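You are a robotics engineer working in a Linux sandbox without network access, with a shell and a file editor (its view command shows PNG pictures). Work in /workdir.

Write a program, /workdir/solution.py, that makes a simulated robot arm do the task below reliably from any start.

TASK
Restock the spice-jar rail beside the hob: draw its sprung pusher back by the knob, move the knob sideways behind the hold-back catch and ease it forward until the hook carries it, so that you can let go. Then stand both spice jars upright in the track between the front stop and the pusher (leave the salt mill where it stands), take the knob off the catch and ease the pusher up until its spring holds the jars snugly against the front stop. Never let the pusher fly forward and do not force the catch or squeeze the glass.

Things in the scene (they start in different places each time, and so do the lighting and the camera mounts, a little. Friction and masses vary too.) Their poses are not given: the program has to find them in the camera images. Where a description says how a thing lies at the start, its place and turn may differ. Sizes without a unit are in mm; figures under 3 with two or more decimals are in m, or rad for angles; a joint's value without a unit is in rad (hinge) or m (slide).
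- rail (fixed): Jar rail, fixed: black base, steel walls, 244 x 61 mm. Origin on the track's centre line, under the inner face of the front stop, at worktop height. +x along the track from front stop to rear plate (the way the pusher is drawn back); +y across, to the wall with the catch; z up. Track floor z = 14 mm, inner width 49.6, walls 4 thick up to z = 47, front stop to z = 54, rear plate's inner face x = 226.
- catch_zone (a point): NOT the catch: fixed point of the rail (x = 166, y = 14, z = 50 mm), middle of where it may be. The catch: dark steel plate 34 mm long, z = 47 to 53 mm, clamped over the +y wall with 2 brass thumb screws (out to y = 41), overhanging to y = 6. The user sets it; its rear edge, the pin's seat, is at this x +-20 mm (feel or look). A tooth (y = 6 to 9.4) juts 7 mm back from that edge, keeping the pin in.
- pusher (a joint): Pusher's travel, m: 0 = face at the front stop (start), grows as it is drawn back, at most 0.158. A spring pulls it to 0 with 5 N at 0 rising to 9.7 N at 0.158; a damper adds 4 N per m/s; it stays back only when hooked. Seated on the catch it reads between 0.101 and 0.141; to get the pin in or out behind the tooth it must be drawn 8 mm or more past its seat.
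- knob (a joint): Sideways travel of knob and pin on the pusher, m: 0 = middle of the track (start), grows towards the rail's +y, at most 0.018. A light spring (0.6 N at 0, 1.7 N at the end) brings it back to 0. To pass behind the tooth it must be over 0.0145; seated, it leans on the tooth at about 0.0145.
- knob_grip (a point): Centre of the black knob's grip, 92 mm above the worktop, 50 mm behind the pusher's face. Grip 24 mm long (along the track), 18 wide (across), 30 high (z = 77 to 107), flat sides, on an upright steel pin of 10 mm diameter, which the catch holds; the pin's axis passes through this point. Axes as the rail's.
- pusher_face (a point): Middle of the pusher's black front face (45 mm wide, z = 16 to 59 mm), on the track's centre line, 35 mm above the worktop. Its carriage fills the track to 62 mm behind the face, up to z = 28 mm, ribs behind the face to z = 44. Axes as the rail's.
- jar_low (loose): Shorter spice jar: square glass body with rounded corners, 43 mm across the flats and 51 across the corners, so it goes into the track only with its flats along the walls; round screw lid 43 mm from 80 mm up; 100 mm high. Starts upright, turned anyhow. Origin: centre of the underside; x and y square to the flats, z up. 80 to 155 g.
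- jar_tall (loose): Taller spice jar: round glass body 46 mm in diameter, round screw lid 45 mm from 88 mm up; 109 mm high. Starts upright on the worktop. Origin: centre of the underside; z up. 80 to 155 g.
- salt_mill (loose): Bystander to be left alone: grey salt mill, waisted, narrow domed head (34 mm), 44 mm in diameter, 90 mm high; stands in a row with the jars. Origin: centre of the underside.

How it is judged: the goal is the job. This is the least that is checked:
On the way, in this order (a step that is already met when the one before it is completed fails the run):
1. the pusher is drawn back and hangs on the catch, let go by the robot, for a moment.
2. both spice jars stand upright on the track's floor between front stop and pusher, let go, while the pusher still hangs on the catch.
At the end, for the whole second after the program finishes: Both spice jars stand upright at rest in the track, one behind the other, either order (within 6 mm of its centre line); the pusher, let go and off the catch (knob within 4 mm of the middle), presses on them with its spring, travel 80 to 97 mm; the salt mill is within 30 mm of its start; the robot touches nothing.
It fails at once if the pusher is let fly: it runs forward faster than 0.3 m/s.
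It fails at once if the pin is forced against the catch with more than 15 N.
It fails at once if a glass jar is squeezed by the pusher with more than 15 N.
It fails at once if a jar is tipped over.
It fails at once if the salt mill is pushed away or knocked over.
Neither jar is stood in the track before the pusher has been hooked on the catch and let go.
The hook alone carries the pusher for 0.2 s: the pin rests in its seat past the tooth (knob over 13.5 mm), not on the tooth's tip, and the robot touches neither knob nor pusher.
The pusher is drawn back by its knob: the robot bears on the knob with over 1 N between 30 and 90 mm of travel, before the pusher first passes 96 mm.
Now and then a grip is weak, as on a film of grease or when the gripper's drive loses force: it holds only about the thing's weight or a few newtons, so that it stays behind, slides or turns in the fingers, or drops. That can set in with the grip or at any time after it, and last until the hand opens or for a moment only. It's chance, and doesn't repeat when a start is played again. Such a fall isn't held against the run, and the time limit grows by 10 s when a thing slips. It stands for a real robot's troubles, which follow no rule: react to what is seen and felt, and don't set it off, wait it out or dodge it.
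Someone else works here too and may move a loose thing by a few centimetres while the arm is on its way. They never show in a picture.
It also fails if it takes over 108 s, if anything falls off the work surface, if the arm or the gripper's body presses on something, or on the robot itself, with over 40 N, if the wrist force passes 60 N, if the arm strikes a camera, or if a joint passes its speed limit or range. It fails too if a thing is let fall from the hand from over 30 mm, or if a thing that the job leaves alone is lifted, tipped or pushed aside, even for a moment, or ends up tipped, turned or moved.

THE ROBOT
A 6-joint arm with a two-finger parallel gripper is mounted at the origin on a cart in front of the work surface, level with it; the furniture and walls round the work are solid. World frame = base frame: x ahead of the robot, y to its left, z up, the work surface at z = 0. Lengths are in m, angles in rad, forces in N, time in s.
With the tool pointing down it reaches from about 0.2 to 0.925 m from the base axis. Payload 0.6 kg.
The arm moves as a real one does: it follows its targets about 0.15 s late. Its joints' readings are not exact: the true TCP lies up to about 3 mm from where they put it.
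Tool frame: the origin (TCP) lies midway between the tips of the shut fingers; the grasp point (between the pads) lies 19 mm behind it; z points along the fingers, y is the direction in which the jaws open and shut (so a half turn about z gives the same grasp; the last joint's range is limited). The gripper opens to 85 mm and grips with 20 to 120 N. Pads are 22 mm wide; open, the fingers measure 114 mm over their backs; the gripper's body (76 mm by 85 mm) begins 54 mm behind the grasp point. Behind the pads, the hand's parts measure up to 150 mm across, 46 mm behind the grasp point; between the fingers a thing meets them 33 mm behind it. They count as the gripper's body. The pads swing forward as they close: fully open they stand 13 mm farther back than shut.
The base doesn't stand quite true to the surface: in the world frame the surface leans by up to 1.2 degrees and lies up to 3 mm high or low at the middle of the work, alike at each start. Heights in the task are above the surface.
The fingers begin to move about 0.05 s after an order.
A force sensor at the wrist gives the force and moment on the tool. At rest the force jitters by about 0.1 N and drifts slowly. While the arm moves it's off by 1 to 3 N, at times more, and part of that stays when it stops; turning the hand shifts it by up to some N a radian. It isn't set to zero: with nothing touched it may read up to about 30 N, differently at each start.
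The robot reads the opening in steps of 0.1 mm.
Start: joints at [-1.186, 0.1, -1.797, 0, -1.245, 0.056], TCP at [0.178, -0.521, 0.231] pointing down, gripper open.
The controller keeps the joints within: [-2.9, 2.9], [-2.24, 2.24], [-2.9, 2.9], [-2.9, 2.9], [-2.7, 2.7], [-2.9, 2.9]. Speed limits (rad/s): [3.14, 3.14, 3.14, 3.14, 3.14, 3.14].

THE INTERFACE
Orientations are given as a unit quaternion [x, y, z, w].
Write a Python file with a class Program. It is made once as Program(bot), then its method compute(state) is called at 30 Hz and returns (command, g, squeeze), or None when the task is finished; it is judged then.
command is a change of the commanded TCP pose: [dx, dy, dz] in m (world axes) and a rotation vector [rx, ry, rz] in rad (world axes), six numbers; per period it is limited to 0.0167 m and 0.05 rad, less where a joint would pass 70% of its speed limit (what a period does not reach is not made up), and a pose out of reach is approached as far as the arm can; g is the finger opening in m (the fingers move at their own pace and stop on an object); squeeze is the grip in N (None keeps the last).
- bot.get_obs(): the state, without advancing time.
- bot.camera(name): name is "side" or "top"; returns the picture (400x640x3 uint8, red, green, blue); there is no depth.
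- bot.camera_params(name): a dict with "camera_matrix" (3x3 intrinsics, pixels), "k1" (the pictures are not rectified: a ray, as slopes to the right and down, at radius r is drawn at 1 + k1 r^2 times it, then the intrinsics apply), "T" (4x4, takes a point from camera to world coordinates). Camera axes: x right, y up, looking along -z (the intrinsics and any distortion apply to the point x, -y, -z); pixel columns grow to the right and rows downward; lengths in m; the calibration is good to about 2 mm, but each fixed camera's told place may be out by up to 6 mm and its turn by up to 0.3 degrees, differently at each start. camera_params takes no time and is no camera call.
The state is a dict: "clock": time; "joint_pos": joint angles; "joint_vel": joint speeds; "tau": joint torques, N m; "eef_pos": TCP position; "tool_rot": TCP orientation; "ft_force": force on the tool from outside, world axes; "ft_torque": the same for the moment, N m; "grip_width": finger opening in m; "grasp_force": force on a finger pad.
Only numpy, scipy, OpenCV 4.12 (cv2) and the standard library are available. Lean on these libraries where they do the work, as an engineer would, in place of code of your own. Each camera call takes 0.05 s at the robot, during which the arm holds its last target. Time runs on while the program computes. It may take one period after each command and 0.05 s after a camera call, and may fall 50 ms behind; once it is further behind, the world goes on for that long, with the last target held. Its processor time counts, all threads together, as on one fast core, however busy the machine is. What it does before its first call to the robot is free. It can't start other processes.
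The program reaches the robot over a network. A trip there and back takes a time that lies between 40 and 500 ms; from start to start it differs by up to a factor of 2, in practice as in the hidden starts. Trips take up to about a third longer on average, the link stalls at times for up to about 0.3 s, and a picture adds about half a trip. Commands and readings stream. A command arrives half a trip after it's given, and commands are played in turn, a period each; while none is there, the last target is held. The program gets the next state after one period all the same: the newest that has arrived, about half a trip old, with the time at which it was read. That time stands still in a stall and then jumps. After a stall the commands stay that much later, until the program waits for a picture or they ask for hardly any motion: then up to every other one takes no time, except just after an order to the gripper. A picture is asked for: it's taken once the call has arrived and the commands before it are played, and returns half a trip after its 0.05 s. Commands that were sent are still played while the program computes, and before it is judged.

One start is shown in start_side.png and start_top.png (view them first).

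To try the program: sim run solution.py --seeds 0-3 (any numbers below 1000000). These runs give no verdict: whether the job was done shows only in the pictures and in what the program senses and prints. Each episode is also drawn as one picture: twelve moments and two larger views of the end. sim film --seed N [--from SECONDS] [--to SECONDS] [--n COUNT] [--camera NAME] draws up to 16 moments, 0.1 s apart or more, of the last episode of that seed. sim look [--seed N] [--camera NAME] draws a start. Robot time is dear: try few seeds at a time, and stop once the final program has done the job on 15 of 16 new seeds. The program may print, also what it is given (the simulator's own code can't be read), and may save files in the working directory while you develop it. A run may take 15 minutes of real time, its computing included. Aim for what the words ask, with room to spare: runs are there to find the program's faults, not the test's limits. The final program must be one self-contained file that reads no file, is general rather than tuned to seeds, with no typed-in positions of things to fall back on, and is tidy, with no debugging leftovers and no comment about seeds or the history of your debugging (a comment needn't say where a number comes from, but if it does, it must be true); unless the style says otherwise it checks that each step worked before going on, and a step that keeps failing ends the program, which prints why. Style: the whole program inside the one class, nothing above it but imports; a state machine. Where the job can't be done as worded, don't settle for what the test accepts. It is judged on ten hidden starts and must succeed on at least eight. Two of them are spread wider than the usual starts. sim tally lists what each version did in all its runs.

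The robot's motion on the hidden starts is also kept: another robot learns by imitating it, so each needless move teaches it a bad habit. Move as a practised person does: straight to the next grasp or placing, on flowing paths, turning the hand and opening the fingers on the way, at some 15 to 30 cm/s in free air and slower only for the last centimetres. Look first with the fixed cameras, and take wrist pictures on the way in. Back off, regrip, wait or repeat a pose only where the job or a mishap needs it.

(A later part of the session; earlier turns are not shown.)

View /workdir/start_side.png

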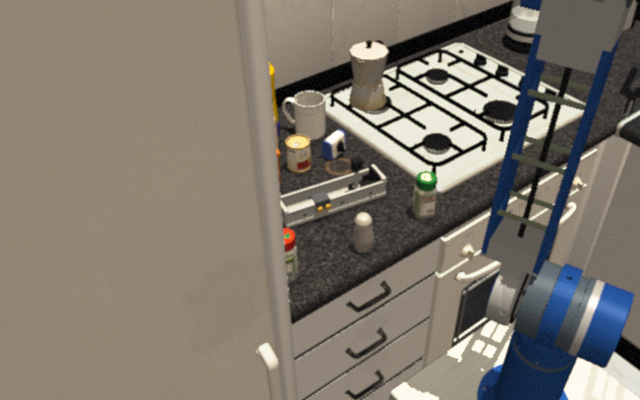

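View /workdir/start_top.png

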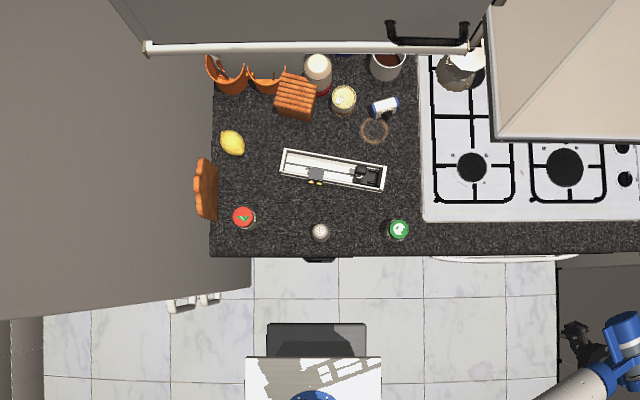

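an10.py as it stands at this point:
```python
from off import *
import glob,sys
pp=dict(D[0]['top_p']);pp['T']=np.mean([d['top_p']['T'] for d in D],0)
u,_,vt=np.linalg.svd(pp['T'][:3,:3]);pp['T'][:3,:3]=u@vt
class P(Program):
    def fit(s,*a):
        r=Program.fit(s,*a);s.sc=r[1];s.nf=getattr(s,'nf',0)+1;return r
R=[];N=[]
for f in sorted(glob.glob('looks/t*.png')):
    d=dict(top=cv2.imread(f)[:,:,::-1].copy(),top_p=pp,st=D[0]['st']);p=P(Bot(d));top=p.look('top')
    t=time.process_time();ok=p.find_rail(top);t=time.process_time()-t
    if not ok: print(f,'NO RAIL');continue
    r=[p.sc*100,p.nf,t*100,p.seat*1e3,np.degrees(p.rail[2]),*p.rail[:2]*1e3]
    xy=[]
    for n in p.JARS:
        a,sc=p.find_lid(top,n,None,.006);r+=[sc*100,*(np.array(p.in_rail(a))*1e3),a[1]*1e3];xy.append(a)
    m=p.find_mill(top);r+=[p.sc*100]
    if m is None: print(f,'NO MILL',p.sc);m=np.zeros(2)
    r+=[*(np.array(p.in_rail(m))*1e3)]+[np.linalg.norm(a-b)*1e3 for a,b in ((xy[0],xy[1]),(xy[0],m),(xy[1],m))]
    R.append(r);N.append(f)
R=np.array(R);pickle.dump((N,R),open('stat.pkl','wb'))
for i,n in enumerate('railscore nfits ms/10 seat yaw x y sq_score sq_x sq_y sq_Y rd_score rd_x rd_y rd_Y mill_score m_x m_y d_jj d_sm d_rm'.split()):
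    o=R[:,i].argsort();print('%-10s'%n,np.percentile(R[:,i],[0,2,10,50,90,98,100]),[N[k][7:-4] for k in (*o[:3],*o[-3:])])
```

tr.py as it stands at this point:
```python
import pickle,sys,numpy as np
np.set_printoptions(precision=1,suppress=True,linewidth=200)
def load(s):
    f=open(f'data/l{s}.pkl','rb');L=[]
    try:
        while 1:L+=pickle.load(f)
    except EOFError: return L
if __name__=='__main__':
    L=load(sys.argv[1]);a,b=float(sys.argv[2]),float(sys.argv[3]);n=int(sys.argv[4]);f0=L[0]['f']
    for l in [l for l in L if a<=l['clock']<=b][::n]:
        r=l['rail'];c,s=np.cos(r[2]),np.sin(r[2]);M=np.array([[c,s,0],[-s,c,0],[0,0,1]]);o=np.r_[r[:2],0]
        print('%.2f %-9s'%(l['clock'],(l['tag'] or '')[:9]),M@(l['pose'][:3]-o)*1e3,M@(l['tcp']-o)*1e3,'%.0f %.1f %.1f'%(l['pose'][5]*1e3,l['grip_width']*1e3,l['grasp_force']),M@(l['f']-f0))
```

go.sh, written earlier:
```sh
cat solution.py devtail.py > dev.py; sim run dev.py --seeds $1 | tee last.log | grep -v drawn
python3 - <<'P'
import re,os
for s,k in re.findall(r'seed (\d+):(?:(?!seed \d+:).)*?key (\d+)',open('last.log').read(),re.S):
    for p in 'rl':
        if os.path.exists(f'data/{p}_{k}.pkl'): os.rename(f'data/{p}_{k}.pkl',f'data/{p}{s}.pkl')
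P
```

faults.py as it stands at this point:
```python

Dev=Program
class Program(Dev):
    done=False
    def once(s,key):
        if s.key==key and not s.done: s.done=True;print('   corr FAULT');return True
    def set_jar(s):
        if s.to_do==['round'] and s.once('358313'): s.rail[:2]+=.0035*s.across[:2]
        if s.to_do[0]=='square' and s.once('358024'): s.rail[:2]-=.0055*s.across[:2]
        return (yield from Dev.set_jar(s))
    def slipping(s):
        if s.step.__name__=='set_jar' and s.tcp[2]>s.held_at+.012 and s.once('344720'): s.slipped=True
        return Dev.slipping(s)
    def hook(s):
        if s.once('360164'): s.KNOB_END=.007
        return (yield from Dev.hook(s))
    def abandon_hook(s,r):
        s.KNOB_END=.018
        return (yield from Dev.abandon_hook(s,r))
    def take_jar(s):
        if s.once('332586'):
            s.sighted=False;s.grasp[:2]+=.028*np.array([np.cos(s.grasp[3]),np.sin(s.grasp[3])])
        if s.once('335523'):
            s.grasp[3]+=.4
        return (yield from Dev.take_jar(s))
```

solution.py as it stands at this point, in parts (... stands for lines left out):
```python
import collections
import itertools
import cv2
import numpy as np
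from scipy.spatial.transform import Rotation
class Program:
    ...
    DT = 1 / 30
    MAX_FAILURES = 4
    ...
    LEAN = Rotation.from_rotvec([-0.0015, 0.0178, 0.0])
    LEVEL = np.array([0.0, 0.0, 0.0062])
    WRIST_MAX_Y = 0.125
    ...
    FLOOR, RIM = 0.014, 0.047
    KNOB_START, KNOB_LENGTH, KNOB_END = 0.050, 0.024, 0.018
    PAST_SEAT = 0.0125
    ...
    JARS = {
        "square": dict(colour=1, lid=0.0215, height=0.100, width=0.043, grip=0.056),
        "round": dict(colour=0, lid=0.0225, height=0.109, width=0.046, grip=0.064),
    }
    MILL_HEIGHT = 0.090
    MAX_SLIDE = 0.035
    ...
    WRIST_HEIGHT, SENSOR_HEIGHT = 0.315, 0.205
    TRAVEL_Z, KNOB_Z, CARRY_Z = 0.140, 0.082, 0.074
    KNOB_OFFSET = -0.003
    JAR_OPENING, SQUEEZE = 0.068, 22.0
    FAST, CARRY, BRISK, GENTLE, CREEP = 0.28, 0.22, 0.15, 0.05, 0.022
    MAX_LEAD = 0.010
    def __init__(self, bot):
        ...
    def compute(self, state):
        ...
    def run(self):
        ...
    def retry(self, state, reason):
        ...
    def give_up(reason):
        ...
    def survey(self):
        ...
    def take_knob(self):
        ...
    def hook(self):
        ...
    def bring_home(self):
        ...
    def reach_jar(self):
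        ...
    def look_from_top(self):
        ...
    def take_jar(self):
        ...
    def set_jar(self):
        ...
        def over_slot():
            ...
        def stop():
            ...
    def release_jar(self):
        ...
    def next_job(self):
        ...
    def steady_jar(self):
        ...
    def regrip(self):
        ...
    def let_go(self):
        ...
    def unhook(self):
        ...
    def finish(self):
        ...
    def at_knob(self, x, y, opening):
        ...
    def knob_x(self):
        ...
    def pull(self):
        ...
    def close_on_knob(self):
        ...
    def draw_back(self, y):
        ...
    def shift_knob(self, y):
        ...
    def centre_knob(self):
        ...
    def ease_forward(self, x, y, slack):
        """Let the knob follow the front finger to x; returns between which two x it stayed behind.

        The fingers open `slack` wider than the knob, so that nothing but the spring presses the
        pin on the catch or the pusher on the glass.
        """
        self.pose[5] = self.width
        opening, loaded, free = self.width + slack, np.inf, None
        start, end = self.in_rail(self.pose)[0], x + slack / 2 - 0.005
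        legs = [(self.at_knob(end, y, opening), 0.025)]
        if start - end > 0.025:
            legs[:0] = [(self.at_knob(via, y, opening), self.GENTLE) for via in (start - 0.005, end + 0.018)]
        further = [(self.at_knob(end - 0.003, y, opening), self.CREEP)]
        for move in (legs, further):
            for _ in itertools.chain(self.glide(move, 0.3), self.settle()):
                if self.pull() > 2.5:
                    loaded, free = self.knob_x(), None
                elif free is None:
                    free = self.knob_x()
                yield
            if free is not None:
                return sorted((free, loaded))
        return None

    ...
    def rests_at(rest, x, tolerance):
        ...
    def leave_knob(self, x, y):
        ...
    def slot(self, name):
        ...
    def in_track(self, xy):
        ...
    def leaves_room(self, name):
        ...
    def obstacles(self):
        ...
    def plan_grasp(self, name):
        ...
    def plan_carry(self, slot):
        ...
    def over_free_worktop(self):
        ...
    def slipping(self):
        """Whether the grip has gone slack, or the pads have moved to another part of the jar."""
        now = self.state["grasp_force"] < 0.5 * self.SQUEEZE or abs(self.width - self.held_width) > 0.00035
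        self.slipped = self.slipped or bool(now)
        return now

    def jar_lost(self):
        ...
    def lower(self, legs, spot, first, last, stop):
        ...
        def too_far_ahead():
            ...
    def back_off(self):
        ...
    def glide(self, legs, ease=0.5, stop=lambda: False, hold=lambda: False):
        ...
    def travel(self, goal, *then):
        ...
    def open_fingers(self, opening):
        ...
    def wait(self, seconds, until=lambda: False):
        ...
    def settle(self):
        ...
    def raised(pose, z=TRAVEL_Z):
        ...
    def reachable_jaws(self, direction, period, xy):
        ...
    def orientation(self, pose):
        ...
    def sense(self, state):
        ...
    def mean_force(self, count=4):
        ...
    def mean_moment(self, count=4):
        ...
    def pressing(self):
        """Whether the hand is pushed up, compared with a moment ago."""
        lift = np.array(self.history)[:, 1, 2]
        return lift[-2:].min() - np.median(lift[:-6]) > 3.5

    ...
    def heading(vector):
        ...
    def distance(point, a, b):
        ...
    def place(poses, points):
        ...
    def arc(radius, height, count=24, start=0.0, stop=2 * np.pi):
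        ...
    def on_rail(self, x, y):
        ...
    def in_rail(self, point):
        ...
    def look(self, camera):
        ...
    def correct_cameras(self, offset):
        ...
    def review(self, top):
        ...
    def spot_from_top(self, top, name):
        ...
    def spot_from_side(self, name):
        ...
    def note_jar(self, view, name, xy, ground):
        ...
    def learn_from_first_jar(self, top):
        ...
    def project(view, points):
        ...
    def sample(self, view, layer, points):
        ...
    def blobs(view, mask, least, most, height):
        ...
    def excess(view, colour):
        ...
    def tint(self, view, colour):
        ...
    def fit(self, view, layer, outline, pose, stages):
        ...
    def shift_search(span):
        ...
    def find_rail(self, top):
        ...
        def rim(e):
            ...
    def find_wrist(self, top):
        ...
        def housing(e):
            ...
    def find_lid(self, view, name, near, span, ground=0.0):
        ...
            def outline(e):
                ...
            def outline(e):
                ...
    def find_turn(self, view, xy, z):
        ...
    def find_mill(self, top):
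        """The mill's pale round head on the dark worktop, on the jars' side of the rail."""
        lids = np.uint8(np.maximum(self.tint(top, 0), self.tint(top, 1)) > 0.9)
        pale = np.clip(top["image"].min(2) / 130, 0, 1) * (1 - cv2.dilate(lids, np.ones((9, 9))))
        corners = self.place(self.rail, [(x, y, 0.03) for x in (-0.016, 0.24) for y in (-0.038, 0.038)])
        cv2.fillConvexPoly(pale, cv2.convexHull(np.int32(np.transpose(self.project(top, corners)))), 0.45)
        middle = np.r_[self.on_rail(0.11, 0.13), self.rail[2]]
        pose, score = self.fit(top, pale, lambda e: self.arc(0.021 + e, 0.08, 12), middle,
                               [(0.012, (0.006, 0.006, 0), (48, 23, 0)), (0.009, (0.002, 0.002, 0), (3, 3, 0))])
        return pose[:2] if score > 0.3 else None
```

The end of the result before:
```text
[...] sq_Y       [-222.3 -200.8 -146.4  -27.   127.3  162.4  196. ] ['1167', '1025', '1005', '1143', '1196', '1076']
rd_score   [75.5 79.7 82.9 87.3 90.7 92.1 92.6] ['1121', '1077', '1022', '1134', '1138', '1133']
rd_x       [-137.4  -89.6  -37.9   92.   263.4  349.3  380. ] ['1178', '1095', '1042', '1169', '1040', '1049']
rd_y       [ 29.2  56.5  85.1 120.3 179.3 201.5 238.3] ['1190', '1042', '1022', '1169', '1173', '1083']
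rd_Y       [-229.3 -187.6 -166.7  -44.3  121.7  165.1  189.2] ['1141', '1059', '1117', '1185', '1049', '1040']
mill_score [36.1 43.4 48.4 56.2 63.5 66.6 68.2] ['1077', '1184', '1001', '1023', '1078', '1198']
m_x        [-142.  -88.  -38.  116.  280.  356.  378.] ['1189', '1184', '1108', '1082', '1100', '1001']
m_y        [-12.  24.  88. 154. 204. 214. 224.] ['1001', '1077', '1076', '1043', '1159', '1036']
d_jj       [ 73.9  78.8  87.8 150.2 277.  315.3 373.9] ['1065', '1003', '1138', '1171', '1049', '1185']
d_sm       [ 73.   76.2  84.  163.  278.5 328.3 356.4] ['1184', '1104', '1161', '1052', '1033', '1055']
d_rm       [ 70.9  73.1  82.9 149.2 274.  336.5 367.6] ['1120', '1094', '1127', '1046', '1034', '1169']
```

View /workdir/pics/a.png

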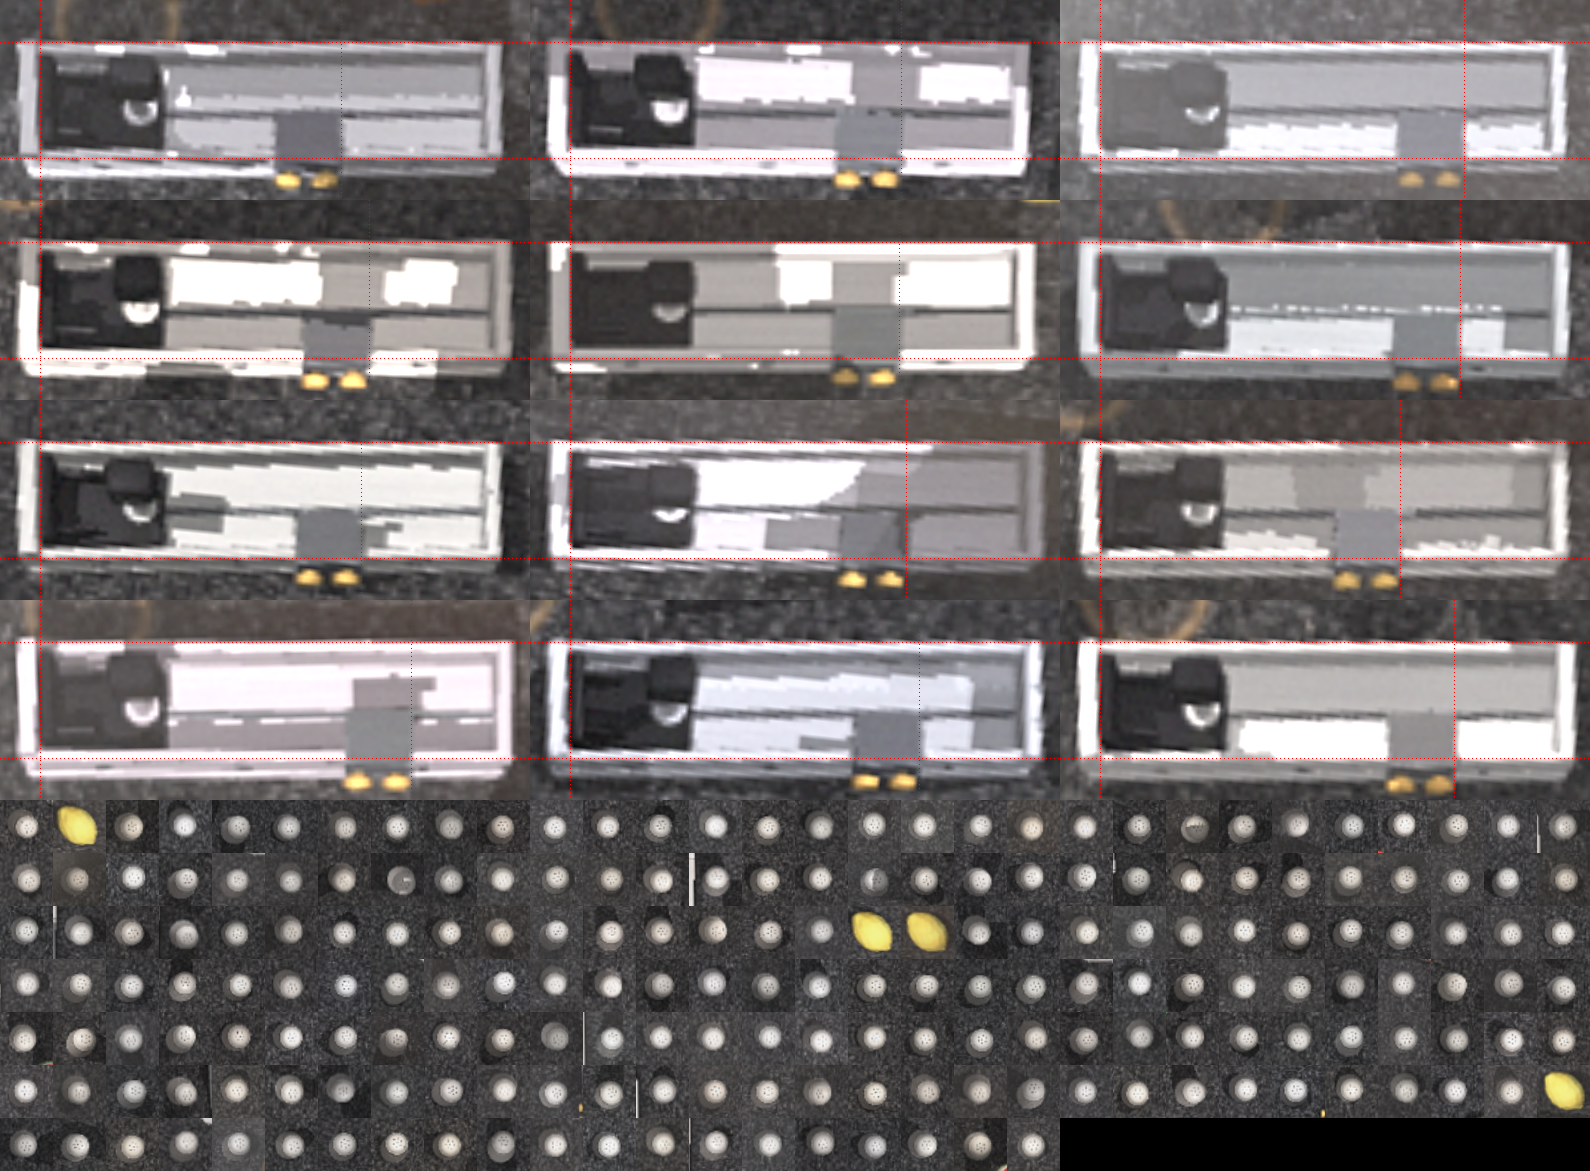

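```bash
cd /workdir; python3 - <<'E'
s=open('solution.py').read()
a='''        pale = np.clip(top["image"].min(2) / 130, 0, 1) * (1 - cv2.dilate(lids, np.ones((9, 9))))
'''
b='''        least, most = (pick.reduce(cv2.split(top["image"])) for pick in (np.minimum, np.maximum))
        pale = np.clip(least / 130, 0, 1) * (least > 0.62 * most) * (1 - cv2.dilate(lids, np.ones((9, 9))))
'''
assert a in s
open('solution.py','w').write(s.replace(a,b))
E
python3 an10.py | grep -E "NO|m_|mill"; bash go.sh 24,1178,1190,1076,1040,1120,1065,1037
```

```text
mill_score [37.8 43.4 48.4 56.2 63.5 66.6 68.2] ['1077', '1184', '1001', '1023', '1078', '1198']
m_x        [-142.  -88.  -38.  114.  268.  316.  358.] ['1189', '1184', '1108', '1008', '1082', '1100']
m_y        [ 24.  78.  92. 156. 204. 214. 224.] ['1052', '1008', '1082', '1043', '1159', '1036']
seed 24: ran (38.53 s, 0.09 s of it while the program computed) {'wrist_N': 14.47, 'joint_speed': 0.43}; upsets: ['jar_low was moved 35 mm at 3.4 s']
      -8.7 across -4.0 |  -0.5 across -0.0 | rest [-0.3  0.5] | carry legs 2 z 125 jaws 16 -> -3 pitch 0.00 |  -0.0 across -0.0 | carry legs 3 z 74 jaws -3 -> -3 pitch 0.00 | rest [-1.3 -0.7] | DONE
seed 1178: ran (39.69 s, 0.21 s of it while the program computed) {'wrist_N': 17.84, 'joint_speed': 0.32}; upsets: ['jar_low was moved 30 mm at 3.0 s']
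      -7.6 across 1.8 |  0.0 across 0.0 | rest [1.3 1.9] | carry legs 2 z 74 jaws 11 -> -6 pitch 0.00 | Trying again: the jar slips in the fingers. | carry legs 2 z 74 jaws 11 -> -6 pitch 0.00 | carry legs 2 z 132 jaws -6 -> -6 pitch 0.00 | rest [-1.6 -1.3] | DONE
     WEAK ('steady_jar', 13.8) ('steady_jar', 15.2)
seed 1190: ran (37.52 s, 0.1 s of it while the program computed) {'wrist_N': 17.5, 'joint_speed': 0.36}
      3.6 across 3.3 |  3.0 across -0.0 | rest [0.8 1.3] | carry legs 2 z 74 jaws 12 -> -4 pitch 0.00 | carry legs 2 z 132 jaws -4 -> -4 pitch 0.00 | rest [0.1 1.8] | DONE
seed 1076: ran (39.04 s, 0.1 s of it while the program computed) {'wrist_N': 14.07, 'joint_speed': 0.4}
      -2.6 across 3.3 |  0.0 across 0.0 | rest [0.3 1.5] | carry legs 2 z 74 jaws 148 -> 177 pitch -0.17 |  -0.0 across 0.6 | carry legs 2 z 74 jaws 177 -> 177 pitch 0.00 | rest [-1.5 -1.3] | DONE
seed 1040: ran (43.23 s, 0.24 s of it while the program computed) {'wrist_N': 14.77, 'joint_speed': 0.36}
      -3.4 across 1.6 |  -0.1 across -0.0 | rest [-1.  -0.8] | carry legs 2 z 74 jaws 2 -> -0 pitch 0.00 | Trying again: the jar slips in the fingers. | carry legs 2 z 74 jaws 2 -> -0 pitch 0.00 | Trying again: the jar slips in the fingers. | carry legs 2 z 74 jaws 2 -> -0 pitch 0.00 | carry legs 3 z 74 jaws -0 -> -0 pitch 0.18 | rest [-1.6 -1.4] | DONE
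     WEAK ('steady_jar', 14.0) ('steady_jar', 17.5)
seed 1120: ran (34.93 s, 0.07 s of it while the program computed) {'wrist_N': 14.05, 'joint_speed': 0.47}
      -0.7 across 3.5 |  0.2 across 0.0 | rest [1.2 2.2] | carry legs 2 z 74 jaws 59 -> 0 pitch 0.00 |  0.0 across 0.1 | carry legs 3 z 108 jaws -45 -> 0 pitch 0.00 | rest [0.5 0.7] | DONE
seed 1065: ran (35.9 s, 0.1 s of it while the program computed) {'wrist_N': 16.04, 'joint_speed': 0.41}; upsets: ['jar_low was moved 29 mm at 2.5 s']
      -1.4 across 3.2 |  -0.6 across 0.0 | rest [-0.7 -0.1] | carry legs 2 z 74 jaws 172 -> 180 pitch 0.00 |  -0.0 across 0.0 | carry legs 3 z 74 jaws 180 -> 180 pitch 0.00 | rest [-1.4 -1.4] | DONE
seed 1037: ran (35.98 s, 0.17 s of it while the program computed) {'wrist_N': 13.92, 'joint_speed': 0.4}; upsets: ['jar_low was moved 15 mm at 3.8 s']
      3.1 across -4.8 |  0.3 across 0.0 | rest [0.3 1.4] | carry legs 2 z 74 jaws 167 -> 176 pitch 0.00 | carry legs 2 z 74 jaws 176 -> 176 pitch 0.00 | rest [-0.7 -0.2] | DONE
```

```bash
cd /workdir; python3 tr.py 1040 13 19.8 4; echo; python3 tr.py 1178 6.3 10 4;  python3 tr.py 1178 31.5 38.5 5; cp $(ls -t pics/film_*_1178.png | head -1) pics/cur.png
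```

View /workdir/pics/cur.png

```text
13.00 take_jar  [167.3 122.   58.6] [166.8 121.9 100.1] 68 68.0 0.0 [ 0.9 -0.6  0.4]
13.12 take_jar  [167.3 122.   56. ] [166.8 122.   81.5] 68 68.0 0.0 [0.6 0.8 0.2]
13.24 take_jar  [167.3 122.   56. ] [166.8 122.4  66.4] 68 68.0 0.0 [0.7 0.8 0.1]
13.40 take_jar  [167.3 122.   56. ] [166.8 122.4  57.7] 0 68.0 0.0 [ 1.1  0.5 -0.1]
13.52 take_jar  [167.3 122.   56. ] [166.8 121.7  57.4] 0 66.6 0.0 [0.7 0.2 0.1]
13.64 take_jar  [167.3 122.   56. ] [166.8 121.5  57.4] 0 48.7 0.0 [1.  0.1 0.1]
13.80 set_jar   [167.3 122.   56. ] [166.7 121.2  57.6] 0 43.0 22.6 [1.4 0.9 5.1]
13.92 steady_ja [167.3 122.   56.2] [166.7 121.2  57.5] 0 42.5 23.2 [ 1.2 -0.8  0.6]
14.06 steady_ja [167.3 122.   56.2] [166.7 121.4  57.2] 0 43.0 3.0 [ 1.1 -0.9  0.6]
14.19 steady_ja [167.3 122.   56.2] [166.7 121.4  57.2] 0 43.0 2.9 [ 1.  -0.6  0.4]
14.26 steady_ja [167.3 122.   56.4] [166.7 121.4  57.2] 0 43.0 2.9 [ 1.  -0.6  0.4]
14.26 steady_ja [167.3 122.   56.6] [166.7 121.4  57.2] 0 43.0 2.9 [ 1.  -0.6  0.4]
14.58 steady_ja [167.3 122.   56.6] [166.7 121.6  57.2] 0 43.0 2.9 [ 1.  -0.4  0.2]
14.72 steady_ja [167.3 122.   56.6] [166.8 121.8  57.2] 0 43.0 2.9 [ 1.1 -0.6  0.3]
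14.86 steady_ja [167.3 122.   56.6] [166.7 122.   57.1] 0 43.0 2.9 [ 1.2 -0.7  0.2]
14.98 regrip    [167.3 122.   56.6] [166.7 122.1  57.1] 68 43.0 2.9 [ 0.9 -0.6  0.4]
15.10 regrip    [167.3 122.   56.6] [166.7 122.1  57.1] 68 43.0 2.9 [ 1.1 -0.6  0.3]
15.25 take_jar  [167.3 122.   56.6] [166.6 122.4  57.1] 68 53.7 0.0 [1.  0.2 0.2]
15.40 take_jar  [167.3 122.   56.2] [166.6 122.4  57.2] 68 67.9 0.0 [1.1 0.2 0.2]
15.53 take_jar  [167.3 122.   56. ] [166.6 122.3  57.3] 68 68.0 0.0 [1.1 0.2 0.2]
15.65 take_jar  [167.3 122.   56. ] [166.6 122.3  57.3] 68 68.0 0.0 [0.9 0.2 0.3]
15.79 take_jar  [167.3 122.   56. ] [166.6 122.   57.3] 0 68.0 0.0 [0.9 0.1 0.4]
15.93 take_jar  [167.3 122.   56. ] [166.6 121.8  57.3] 0 61.0 0.0 [ 1.1  0.1 -0. ]
16.05 take_jar  [167.3 122.   56. ] [166.6 121.8  57.3] 0 42.5 17.2 [ 2.1  1.8 10.4]
16.20 set_jar   [167.3 122.   56.2] [166.6 121.6  57.4] 0 42.5 23.0 [0.9 0.5 3. ]
16.32 steady_ja [167.3 122.   58.5] [166.6 121.7  57.3] 0 42.8 9.5 [1.2 0.4 0.2]
16.47 steady_ja [167.3 122.   58.5] [166.6 121.7  57.1] 0 43.0 2.7 [1.1 0.2 0.3]
16.57 steady_ja [167.3 122.   58.5] [166.6 122.   57.4] 0 43.0 2.5 [ 1.1 -0.3 -0. ]
16.73 steady_ja [167.3 122.   58.2] [166.6 122.1  58.7] 0 43.0 2.2 [ 1.1 -0.1 -0.1]
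16.85 steady_ja [167.3 122.   57.2] [166.6 122.1  59. ] 0 43.0 2.1 [1.  0.3 0.1]
17.00 steady_ja [167.3 122.   56.4] [166.6 122.1  59.1] 0 43.0 2.6 [1.1 0.1 0. ]
17.11 steady_ja [167.3 122.   56.4] [166.6 121.9  59. ] 0 43.0 2.7 [1.1 1.2 0.4]
17.23 steady_ja [167.3 122.   56.4] [166.6 121.5  58.5] 0 43.0 2.8 [0.8 1.  0.2]
17.37 steady_ja [167.3 122.   56.4] [166.6 121.4  58. ] 0 43.0 2.8 [0.9 0.9 0.4]
17.52 regrip    [167.3 122.   56.7] [166.6 121.4  57.7] 68 43.0 2.8 [0.9 0.7 0.3]
17.64 regrip    [167.3 122.   56.7] [166.6 121.5  57.6] 68 43.0 2.8 [1.2 0.3 0.3]
17.77 take_jar  [167.3 122.   56.6] [166.6 121.5  57.5] 68 50.0 0.0 [1.1 0.3 0.6]
17.92 take_jar  [167.3 122.   56.2] [166.6 121.5  57.5] 68 67.8 0.0 [1.1 0.3 0.1]
18.03 take_jar  [167.3 122.   56. ] [166.6 121.6  57.5] 68 68.0 0.0 [0.8 0.3 0.4]
18.20 take_jar  [167.3 122.   56. ] [166.6 121.8  57.4] 0 68.0 0.0 [1.  0.1 0.5]
18.27 take_jar  [167.3 122.   56. ] [166.6 121.9  57.3] 0 68.0 0.0 [1.  0.3 0.4]
18.27 take_jar  [167.3 122.   56. ] [166.6 121.9  57.3] 0 68.0 0.0 [1.  0.3 0.4]
18.59 take_jar  [167.3 122.   56. ] [166.6 121.6  57.1] 0 42.5 23.7 [1.7 1.  6.1]
18.72 set_jar   [167.3 122.   56.5] [166.6 121.6  57.1] 0 42.5 23.0 [ 0.9 -0.2  2.1]
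18.87 set_jar   [167.3 122.   62.9] [166.6 121.6  57.1] 0 42.5 23.0 [ 1.  -0.   2.1]
18.98 set_jar   [167.3 122.   78.7] [166.6 121.6  57.1] 0 42.5 23.0 [ 1.  -0.1  2. ]
19.12 set_jar   [167.3 122.   98.5] [166.6 121.6  57.1] 0 42.5 23.0 [ 1.  -0.4  2. ]
19.25 set_jar   [165.9 120.8 117.2] [166.6 123.3  58.6] 0 42.5 22.7 [ 1.   0.  -1.6]
19.39 set_jar   [156.3 112.4 128.5] [166.6 123.3  70.6] 0 42.5 22.6 [ 1.5  0.4 -1.2]
19.52 set_jar   [137.   95.6 131.1] [166.6 122.   89.8] 0 42.5 22.7 [ 1.  -0.3 -1.7]
19.66 set_jar   [114.9  76.3 131.1] [166.3 120.9 109.6] 0 42.5 22.7 [ 1.6  0.9 -1.3]
19.79 set_jar   [ 92.8  57.  131.1] [161.1 115.7 124.7] 0 42.5 22.7 [2.  0.8 0. ]

6.32 hook      [103.4  -5.   82. ] [55.3 -3.4 83.5] 0 23.5 24.0 [-8.   0.7  2. ]
6.45 hook      [123.4  -5.   82. ] [66.1 -3.6 83.4] 0 23.5 24.1 [-8.1  1.8  3.6]
6.58 hook      [143.4  -5.   82. ] [82.7 -3.8 83.3] 0 23.5 24.2 [-8.7  4.7  5.6]
6.72 hook      [163.4  -5.   82. ] [103.4  -3.8  83.3] 0 23.5 24.2 [-9.9  5.2  4.5]
6.82 hook      [182.5  -5.   82. ] [118.2  -3.8  83.3] 0 23.5 24.2 [-10.9   5.9   5.2]
6.97 hook      [192.4  -5.   82. ] [140.5  -3.8  83.2] 0 23.5 24.2 [-11.2   6.5   5.9]
7.10 hook      [193.2  -5.   82. ] [160.2  -3.8  83.2] 0 23.5 24.2 [-10.9   5.9   7. ]
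7.22 hook      [193.2  -5.   82. ] [176.7  -3.8  83.3] 0 23.5 27.0 [-9.9  5.3  7.9]
7.39 hook      [193.2  -5.   82. ] [185.8  -3.8  83.4] 0 23.5 34.2 [-10.2   5.5   8.1]
7.53 hook      [193.2  -5.   82. ] [186.9  -3.8  83.5] 0 23.5 35.3 [-10.6   5.4   7.8]
7.65 hook      [193.2  -4.3  82. ] [187.   -3.8  83.5] 0 23.5 35.6 [-10.5   5.2   7.8]
7.79 hook      [193.2   0.8  82. ] [187.1  -3.8  83.5] 0 23.5 35.6 [-10.5   5.3   7.8]
7.89 hook      [193.2   7.5  82. ] [187.1  -3.8  83.5] 0 23.5 35.6 [-10.4   5.3   8. ]
8.06 hook      [193.2  14.   82. ] [187.5  -3.3  83.6] 0 23.5 36.0 [-10.3   1.2   6. ]
8.18 hook      [193.2  16.9  82. ] [187.4   0.5  83.6] 0 23.5 36.5 [-10.4   0.2   4.6]
8.29 hook      [193.2  17.   82. ] [187.4   5.6  83.6] 0 23.5 36.9 [-10.6  -0.2   4.4]
8.44 hook      [192.9  17.   82. ] [187.4  12.2  83.7] 24 23.5 37.6 [-10.8  -1.    4. ]
8.59 hook      [190.7  16.8  82. ] [187.4  14.8  83.7] 28 23.5 37.8 [-10.4  -1.1   4.1]
8.72 hook      [187.4  16.5  82. ] [187.5  14.9  83.7] 33 24.0 23.6 [-8.7 -1.6  1.1]
8.86 hook      [184.1  16.3  82. ] [187.3  14.9  83.4] 38 28.1 4.3 [-8.8 -2.3  1.1]
8.98 hook      [181.3  16.1  82. ] [184.9  14.9  83. ] 43 32.6 4.4 [-9.4 -1.8 -0.1]
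9.12 hook      [180.7  16.   82. ] [183.7  15.3  82.8] 44 37.9 0.0 [-0.9  1.2 -0. ]
9.26 hook      [180.7  16.   82. ] [182.1  15.6  83. ] 44 42.4 0.0 [-1.2  0.5  0.3]
9.36 hook      [180.7  16.   82. ] [181.1  15.7  83. ] 44 43.5 0.0 [-1.3  0.5  0.1]
9.85 reach_jar [180.7  16.   82.1] [180.4  15.8  83. ] 44 43.5 0.0 [-1.1  0.6  0.2]
9.98 reach_jar [180.7  16.   85.7] [180.4  15.8  83. ] 44 43.5 0.0 [-1.2  0.5  0. ]
31.51 unhook    [181.   15.   92.1] [178.3  13.  135.9] 42 42.1 0.0 [-0.7  1.  -0. ]
31.70 unhook    [181.   15.   83.1] [180.5  13.6 117.3] 42 42.0 0.0 [-1.4  1.2  0.8]
31.88 unhook    [181.  15.  82.] [180.3  14.6  97.5] 42 42.0 0.0 [0.  0.4 0.4]
32.03 unhook    [181.  15.  82.] [180.1  14.9  86.3] 42 42.0 0.0 [-1.4  0.7 -0.3]
32.15 unhook    [181.  15.  82.] [180.3  14.8  83.7] 42 42.0 0.0 [-1.3  0.7  0.3]
32.38 unhook    [181.  15.  82.] [180.5  14.5  83.4] 38 42.0 0.0 [-1.3  0.9  0.4]
32.52 unhook    [181.  15.  82.] [180.5  14.6  83.3] 31 42.0 0.0 [-1.4  0.8  0.4]
32.70 unhook    [181.  15.  82.] [180.5  14.7  83. ] 25 35.5 0.0 [-1.3  0.7  0.6]
32.84 unhook    [181.  15.  82.] [180.2  14.7  83. ] 0 29.6 3.4 [-7.7  0.1  3.1]
32.96 unhook    [181.  15.  82.] [178.6  14.1  83.2] 0 25.1 4.5 [-10.4  -1.1   4.6]
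33.20 unhook    [182.3  15.   82. ] [178.1  13.8  83.3] 0 23.6 22.9 [-9.9 -1.1  7.1]
33.36 unhook    [192.2  15.   82. ] [178.   13.8  83.3] 0 23.6 22.9 [-10.1  -0.8   7.2]
33.53 unhook    [194.5  15.   82. ] [178.   13.8  83.3] 0 23.6 22.9 [-10.1  -0.9   6.9]
33.72 unhook    [194.5  15.   82. ] [180.8  14.1  83.4] 0 23.6 25.3 [-10.5  -1.1   5.9]
33.88 unhook    [194.5  15.   82. ] [187.9  14.   83.7] 0 23.6 33.6 [-10.3  -0.9   7.1]
34.02 unhook    [194.5  15.   82. ] [190.1  13.8  83.8] 0 23.6 36.2 [-10.7  -0.9   7.1]
34.19 unhook    [194.5  10.8  82. ] [190.5  13.8  83.8] 0 23.6 36.6 [-10.6  -1.    7.1]
34.38 unhook    [194.5   2.5  82. ] [190.5  13.7  83.8] 0 23.6 36.7 [-10.8  -0.7   7. ]
34.54 unhook    [194.5  -4.8  82. ] [190.9  10.   83.8] 0 23.6 36.8 [-10.8  -0.8   7.1]
34.70 unhook    [194.5  -6.   82. ] [191.    2.8  83.8] 0 23.6 36.1 [-10.6  -0.5   7.4]
34.88 unhook    [194.5  -6.   82. ] [190.8  -3.7  83.6] 0 23.6 36.0 [-10.2   5.   11.4]
35.04 unhook    [194.1  -6.   82. ] [190.8  -4.   83.5] 25 23.6 35.9 [-10.6   8.2  13.8]
35.19 unhook    [188.9  -6.   82. ] [190.8  -4.   83.5] 32 23.6 35.9 [-10.4   8.1  13.7]
35.35 unhook    [180.8  -6.   82. ] [190.8  -4.2  83. ] 34 25.5 4.6 [-10.8   5.2   5. ]
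35.54 unhook    [172.5  -6.   82. ] [186.7  -4.7  82.2] 34 33.3 4.4 [-9.7  3.1  4.3]
35.70 unhook    [164.1  -6.   82. ] [179.7  -4.7  81.8] 34 33.6 4.3 [-9.8  4.2  5. ]
35.84 unhook    [156.8  -6.   82. ] [173.   -4.6  81.7] 34 33.6 4.2 [-9.4  3.6  4.5]
36.03 unhook    [152.2  -6.   82. ] [163.4  -4.6  81.7] 34 33.6 4.1 [-8.8  3.3  2.8]
36.21 unhook    [148.1  -6.   82. ] [155.5  -4.6  81.7] 34 33.6 4.0 [-9.2  2.4  3.8]
36.38 unhook    [143.9  -6.   82. ] [150.5  -4.6  81.7] 34 33.6 3.7 [-8.3  3.2  3.6]
36.53 unhook    [140.  -6.  82.] [146.7  -4.6  81.7] 34 33.6 3.4 [-7.9  3.   3.6]
36.71 unhook    [139.  -6.  82.] [142.5  -4.7  81.7] 34 33.6 2.1 [-5.3  2.1  1.9]
36.88 unhook    [139.  -6.  82.] [141.   -6.1  82.2] 34 33.6 0.0 [-1.   0.9  0.4]
37.04 unhook    [139.  -6.  82.] [139.4  -6.2  82.7] 34 33.6 0.0 [-1.2  0.6  0.1]
37.18 finish    [139.9  -6.   84.1] [139.   -6.2  82.9] 35 33.6 0.0 [-1.2  0.9  0.2]
37.38 finish    [141.  -6. 102.] [138.7  -6.3  82.9] 38 33.9 0.0 [-0.9  0.8  0.3]
37.54 finish    [141.   -6.  126.6] [138.5  -5.4  84.5] 38 36.7 0.0 [-1.3  0.5 -0.5]
37.68 finish    [141.   -6.  139.5] [139.2  -5.5  96.6] 38 37.6 0.0 [-1.9  0.2 -0.6]
37.84 finish    [141.  -6. 140.] [140.1  -6.6 119.7] 38 37.6 0.0 [-2.   1.   0.2]
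38.04 finish    [141.  -6. 140.] [140.6  -7.  139.2] 38 37.6 0.0 [-1.1  0.8  0. ]
```

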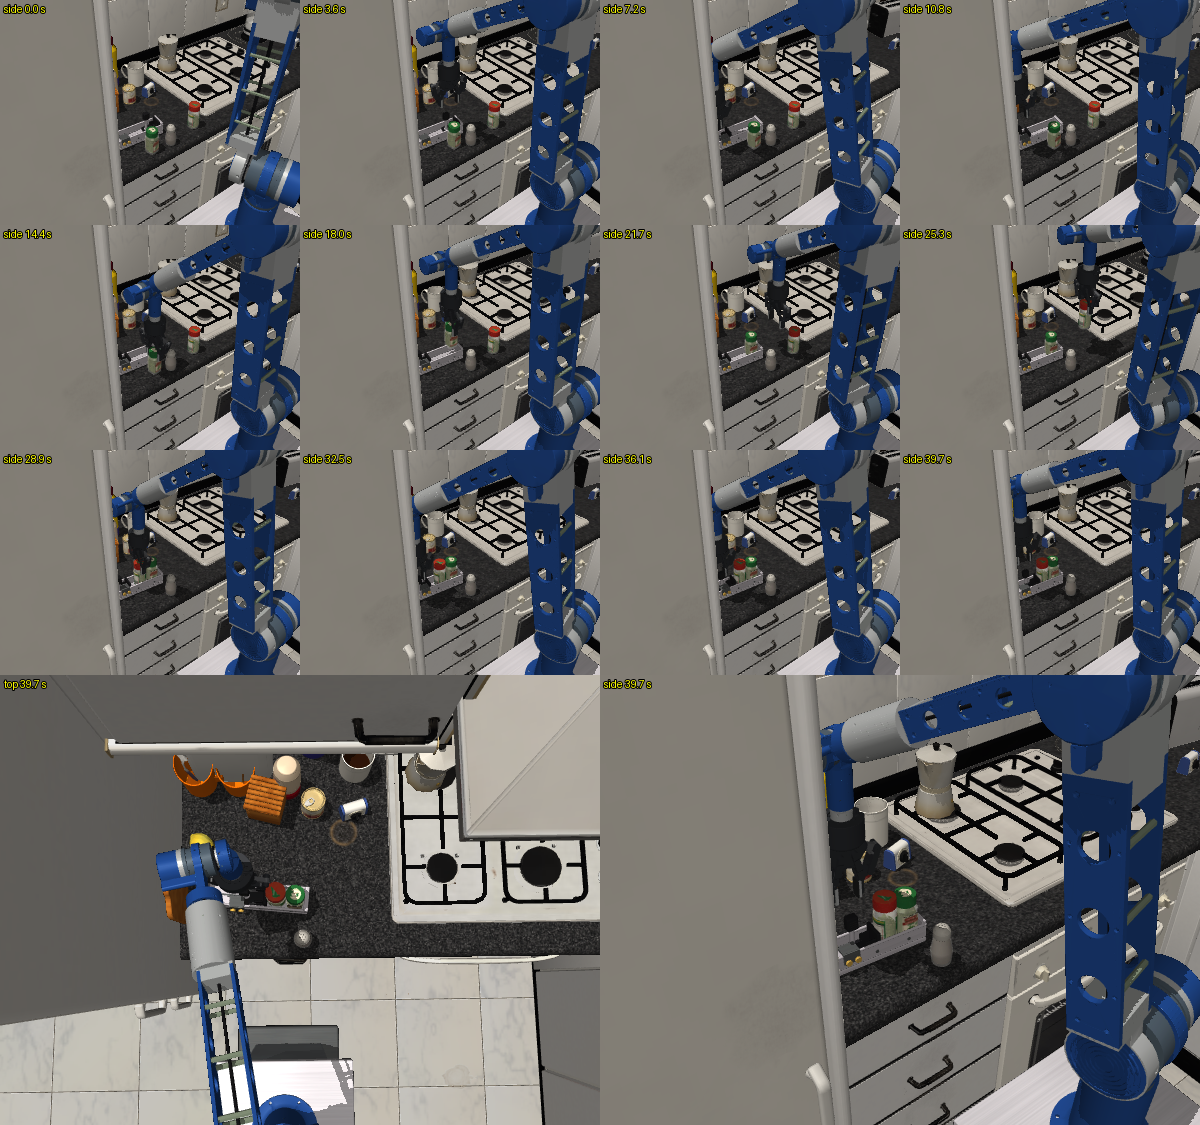

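```bash
cd /workdir; cat > an12.py <<'E'
from tr import *
import glob,re,collections
out=[]
for f in sorted(glob.glob('data/l[0-9]*.pkl')):
    s=re.findall(r'\d+',f)[0];L=load(s);H=collections.deque(maxlen=30);c=-1;m={'take':0,'set':0};dw=0;ref=None
    for l in L:
        if l['clock']>c: H.append(l['f'][2]);c=l['clock']
        if len(H)<10: continue
        h=np.array(H);v=h[-2:].min()-np.median(h[:-6])
        if l['tag']=='take_jar' and l['pose'][5]>0 and l['pose'][2]<.13: m['take']=max(m['take'],v)
        if l['tag']=='set_jar' and l['tcp'][2]>.086: m['set']=max(m['set'],v)
        if l['tag']=='set_jar':
            if ref is None and l['tcp'][2]>l['pose'][2]-1 and l['pose'][2]>.09: ref=l['grip_width']
            if ref: dw=max(dw,abs(l['grip_width']-ref))
        else: ref=None
    out.append((s,m['take'],m['set'],dw*1e3))
print(' '.join('%s:%.1f/%.1f/%.1f'%o for o in out))
from solution import Program
for s,t in ((2,3.0),(3,2.8),(8,5.9),(9,2.9),(13,2.1),(18,3.4),(20,2.2),(23,2.4),(24,3.4),(1178,3.0),(1065,2.5),(1037,3.8)):
    L,P,*_=pickle.load(open(f'data/r{s}.pkl','rb'));p=Program(None);v=dict(P[0],image=P[0]['image'].astype(np.float32))
    xy=p.find_lid(v,'square',None,.006)[0];l=min(L,key=lambda l:abs(l['clock']-t))
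    print(s,round(np.linalg.norm(l['tcp'][:2]-xy),3),round(np.linalg.norm(l['tcp']-np.r_[xy,0]),3))
E
python3 an12.py
```

```text
0:1.2/1.6/0.0 1:1.1/28.2/0.2 10:0.8/1.7/0.0 1037:1.0/0.9/0.0 1040:0.9/1.2/0.1 1065:1.4/1.6/0.2 1076:1.4/1.5/0.0 11:1.5/2.4/0.0 1120:1.1/0.9/0.1 1178:1.0/1.2/0.0 1190:1.9/1.7/0.1 12:1.2/1.9/0.1 13:1.7/1.0/0.0 17:1.1/1.8/0.0 18:0.6/2.2/0.0 19:0.7/1.7/0.0 2:1.0/1.3/0.2 20:0.8/1.3/0.0 21:1.4/1.6/0.0 22:0.9/1.1/0.1 23:1.0/1.3/0.0 24:1.1/1.9/0.0 3:1.2/2.4/0.0 4:1.6/1.7/0.0 5:0.9/1.2/0.0 6:0.8/1.5/0.0 7:1.4/2.0/0.1 8:1.3/1.3/0.0 9:0.9/1.9/0.0
2 0.098 0.189
3 0.26 0.298
8 0.166 0.186
9 0.111 0.195
13 0.208 0.28
18 0.145 0.208
20 0.215 0.284
23 0.223 0.283
24 0.247 0.283
1178 0.186 0.25
1065 0.186 0.256
1037 0.169 0.193
```

```bash
cd /workdir; python3 - <<'E'
s=open('solution.py').read()
def rep(a,b):
    global s
    assert a in s,a
    s=s.replace(a,b)
rep("np.median(lift[:-6]) > 3.5","np.median(lift[:-6]) > 4.0")
rep('''        now = self.state["grasp_force"] < 0.5 * self.SQUEEZE or''','''        if self.tcp[2] < self.grasp[2] + 0.003 and not self.slipped:
            self.held_width = self.width  # the jar may still be settling between the pads
        now = self.state["grasp_force"] < 0.75 * self.SQUEEZE or''')
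rep("""            for _ in itertools.chain(self.glide(move, 0.3), self.settle()):""","""            for _ in itertools.chain(self.glide(move, 0.3, stop=lambda: self.pull() < -3.0), self.settle()):""")
open('solution.py','w').write(s)
E
cat > faults.py <<'E'

Dev=Program
class Program(Dev):
    done=False;fake=False
    def once(s,key):
        if s.key==key and not s.done: s.done=True;print('   corr FAULT');return True
    def set_jar(s):
        if s.to_do==['round'] and s.once('358313'): s.rail[:2]+=.0035*s.across[:2]
        return (yield from Dev.set_jar(s))
    def jar_lost(s):
        if s.step.__name__=='set_jar' and abs(s.in_rail(s.tcp)[1])<.003 and s.tcp[2]-s.held_at<.026 and s.once('358024'): s.fake=True
        return s.fake or Dev.jar_lost(s)
    def let_go(s):
        s.fake=False
        return (yield from Dev.let_go(s))
    def slipping(s):
        if s.step.__name__=='set_jar' and np.linalg.norm((s.pose-s.grasp)[:2])>.04 and s.once('340040'): s.held_width+=.001
        return Dev.slipping(s)
    def hook(s):
        if s.once('360164'): s.KNOB_END=.007
        r=yield from Dev.hook(s)
        if s.once('344720'): s.to_do.reverse()
        return r
    def bring_home(s):
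        s.KNOB_END=.018
        return (yield from Dev.bring_home(s))
    def take_jar(s):
        if s.once('332586'):
            s.seen_late=False;s.grasp[:2]+=.028*np.array([np.cos(s.grasp[3]),np.sin(s.grasp[3])])
        return (yield from Dev.take_jar(s))
E
bash go.sh 0,1,2,4,9,19 faults.py; python3 tr.py 4 8 12 4
```

```text
seed 0: ran (36.19 s, 0.08 s of it while the program computed) {'wrist_N': 14.98, 'joint_speed': 0.44}
      -2.1 across 4.9 |  0.9 across 0.0 | rest [-0.5 -0.1] | carry legs 2 z 74 jaws 159 -> 169 pitch 0.00 |  0.0 across -0.1 | corr FAULT | carry legs 3 z 74 jaws 169 -> 169 pitch 0.00 | rest [-0.7 -0.7] | DONE
seed 1: ran (34.48 s, 0.13 s of it while the program computed) {'wrist_N': 14.23, 'joint_speed': 0.39}
      -7.5 across -3.0 |  -0.7 across 0.0 | rest [-0.6 -0. ] | carry legs 2 z 74 jaws 44 -> 4 pitch 0.00 | corr FAULT | Trying again: the jar slipped out of the fingers. | carry legs 2 z 74 jaws 4 -> 4 pitch 0.00 | rest [-0.4  0.8] | DONE
seed 2: ran (39.46 s, 0.09 s of it while the program computed) {'wrist_N': 15.11, 'joint_speed': 0.47}; upsets: ['jar_low was moved 19 mm at 3.0 s']
      -3.6 across 5.2 |  0.2 across 0.0 | rest [-0.5  0.1] | corr FAULT | carry legs 2 z 118 jaws 170 -> 170 pitch 0.00 | carry legs 3 z 74 jaws 67 -> -10 pitch 0.00 | rest [-0.5  0.1] | DONE
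seed 4: ran (51.52 s, 0.09 s of it while the program computed) {'wrist_N': 18.54, 'joint_speed': 0.4}
      -0.6 across -6.5 |  -0.1 across 0.0 | corr FAULT | rest [7.3 7.4] | Trying again: the pin does not get into its seat. |  0.6 across 0.3 |  -0.7 across 0.0 | rest [0.4 0.8] | carry legs 2 z 74 jaws 137 -> 169 pitch -0.01 | carry legs 3 z 74 jaws 169 -> 169 pitch 0.00 | rest [-1.8  0.2] | DONE
seed 9: ran (39.37 s, 0.07 s of it while the program computed) {'wrist_N': 27.16, 'joint_speed': 0.42}; upsets: ['jar_low was moved 22 mm at 3.0 s']
      -2.5 across 7.9 |  0.0 across 0.0 | rest [-0.7  0.1] | corr FAULT | Trying again: a finger came down on something. | carry legs 2 z 74 jaws 173 -> 181 pitch 0.00 | carry legs 2 z 74 jaws 181 -> 181 pitch 0.00 | rest [0.1 0.8] | DONE
seed 19: ran (38.94 s, 0.07 s of it while the program computed) {'wrist_N': 14.01, 'joint_speed': 0.39}
      -8.2 across 1.1 |  -0.4 across 0.0 | rest [-1.  -0.6] | carry legs 2 z 108 jaws 138 -> 170 pitch -0.16 | corr FAULT | Trying again: the jar slips in the fingers. | carry legs 2 z 143 jaws 141 -> 170 pitch -0.16 | carry legs 3 z 74 jaws 170 -> 170 pitch 0.00 | rest [-0.9 -0.6] | DONE
8.01 hook      [191.6   6.   82. ] [186.7  -0.3  83.3] 24 23.5 23.9 [-9.5 -2.8  3.2]
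8.13 hook      [190.5   5.9  82. ] [186.6   3.2  83.3] 25 23.5 23.9 [-10.   -3.1   2.4]
8.27 hook      [187.4   5.7  82. ] [186.6   4.1  83.3] 30 23.5 23.9 [-9.6 -3.1  2.7]
8.37 hook      [184.1   5.4  82. ] [186.6   4.2  83.2] 35 24.2 4.5 [-9.2 -3.3  1. ]
8.54 hook      [180.9   5.1  82. ] [185.5   4.6  82.8] 41 30.0 4.4 [-9.2 -2.5  1.1]
8.67 hook      [179.2   5.   82. ] [186.2   4.9  82.6] 43 35.0 0.0 [-0.4 -2.4  0. ]
8.80 hook      [179.1   5.   82. ] [184.5   5.3  82.5] 44 39.3 0.0 [-0.4 -2.5  0.1]
8.91 hook      [179.1   5.   82. ] [182.    5.2  82.7] 44 42.7 0.0 [-0.2 -2.2  0. ]
9.06 hook      [179.1   5.   82. ] [179.5   4.9  82.9] 44 43.5 0.0 [-0.6 -2.   0.2]
9.20 hook      [179.3   5.   82. ] [178.9   4.7  83. ] 44 43.5 0.0 [-0.5 -2.   0.3]
9.34 hook      [182.3   5.5  82. ] [178.7   4.7  83. ] 44 43.5 0.0 [-0.7 -2.1  0.1]
9.47 hook      [185.2   6.   82. ] [178.6   4.7  83. ] 44 43.5 0.0 [-0.6 -2.  -0.1]
9.59 bring_hom [185.4   6.   82. ] [178.7   4.7  83. ] 41 43.5 0.0 [-1.  -1.9  0.1]
9.73 bring_hom [185.4   6.   82. ] [181.2   5.3  83. ] 36 43.5 0.0 [-1.  -2.   0.2]
9.88 bring_hom [185.4   6.   82. ] [183.9   5.7  83.2] 30 41.7 0.0 [-0.8 -1.8  0. ]
9.99 bring_hom [185.4   6.   82. ] [184.6   5.6  83.4] 25 37.2 0.0 [-0.8 -2.   0.2]
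10.12 bring_hom [185.4   6.   82. ] [184.7   5.6  83.2] 0 31.9 0.0 [-0.7 -2.1  0. ]
10.28 bring_hom [185.4   6.   82. ] [182.9   5.5  83.4] 0 25.9 4.5 [-9.9 -2.5  2.7]
10.39 bring_hom [186.3   6.   82. ] [181.9   5.   83.6] 0 23.5 23.5 [-8.1 -2.3  2.9]
10.54 bring_hom [190.3   6.   82. ] [181.9   5.   83.6] 0 23.5 23.5 [-8.1 -2.2  3.2]
10.65 bring_hom [191.6   6.   82. ] [181.9   5.   83.6] 0 23.5 23.5 [-8.1 -2.1  3. ]
10.81 bring_hom [191.6   6.   82. ] [182.5   4.8  83.6] 0 23.5 23.7 [-10.4  -3.2   2. ]
10.93 bring_hom [191.6   6.   82. ] [184.9   4.6  83.6] 0 23.5 23.7 [-9.5 -3.2  2.4]
11.06 bring_hom [191.6   6.   82. ] [186.1   4.5  83.6] 0 23.5 23.7 [-9.6 -3.   2.6]
11.21 bring_hom [191.6   4.5  82. ] [186.2   4.5  83.6] 0 23.5 23.8 [-9.9 -3.1  2.4]
11.33 bring_hom [191.6  -1.5  82. ] [186.2   4.5  83.6] 0 23.5 23.8 [-9.9 -3.1  2.4]
11.47 bring_hom [191.6  -5.7  82. ] [186.4   4.2  83.6] 0 23.5 23.8 [-9.7 -3.1  2.2]
11.61 bring_hom [191.6  -6.   82. ] [187.    1.   83.6] 0 23.5 23.6 [-9.9 -2.3  2.1]
11.74 bring_hom [191.5  -6.   82. ] [186.9  -2.   83.4] 24 23.5 23.9 [-9.7  5.   8. ]
11.86 bring_hom [189.6  -6.   82. ] [187.   -2.5  83.3] 29 23.5 24.0 [-10.    9.3  10.8]
11.98 bring_hom [185.  -6.  82.] [187.1  -2.6  83.3] 36 23.5 24.0 [-10.   10.   10.8]
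```

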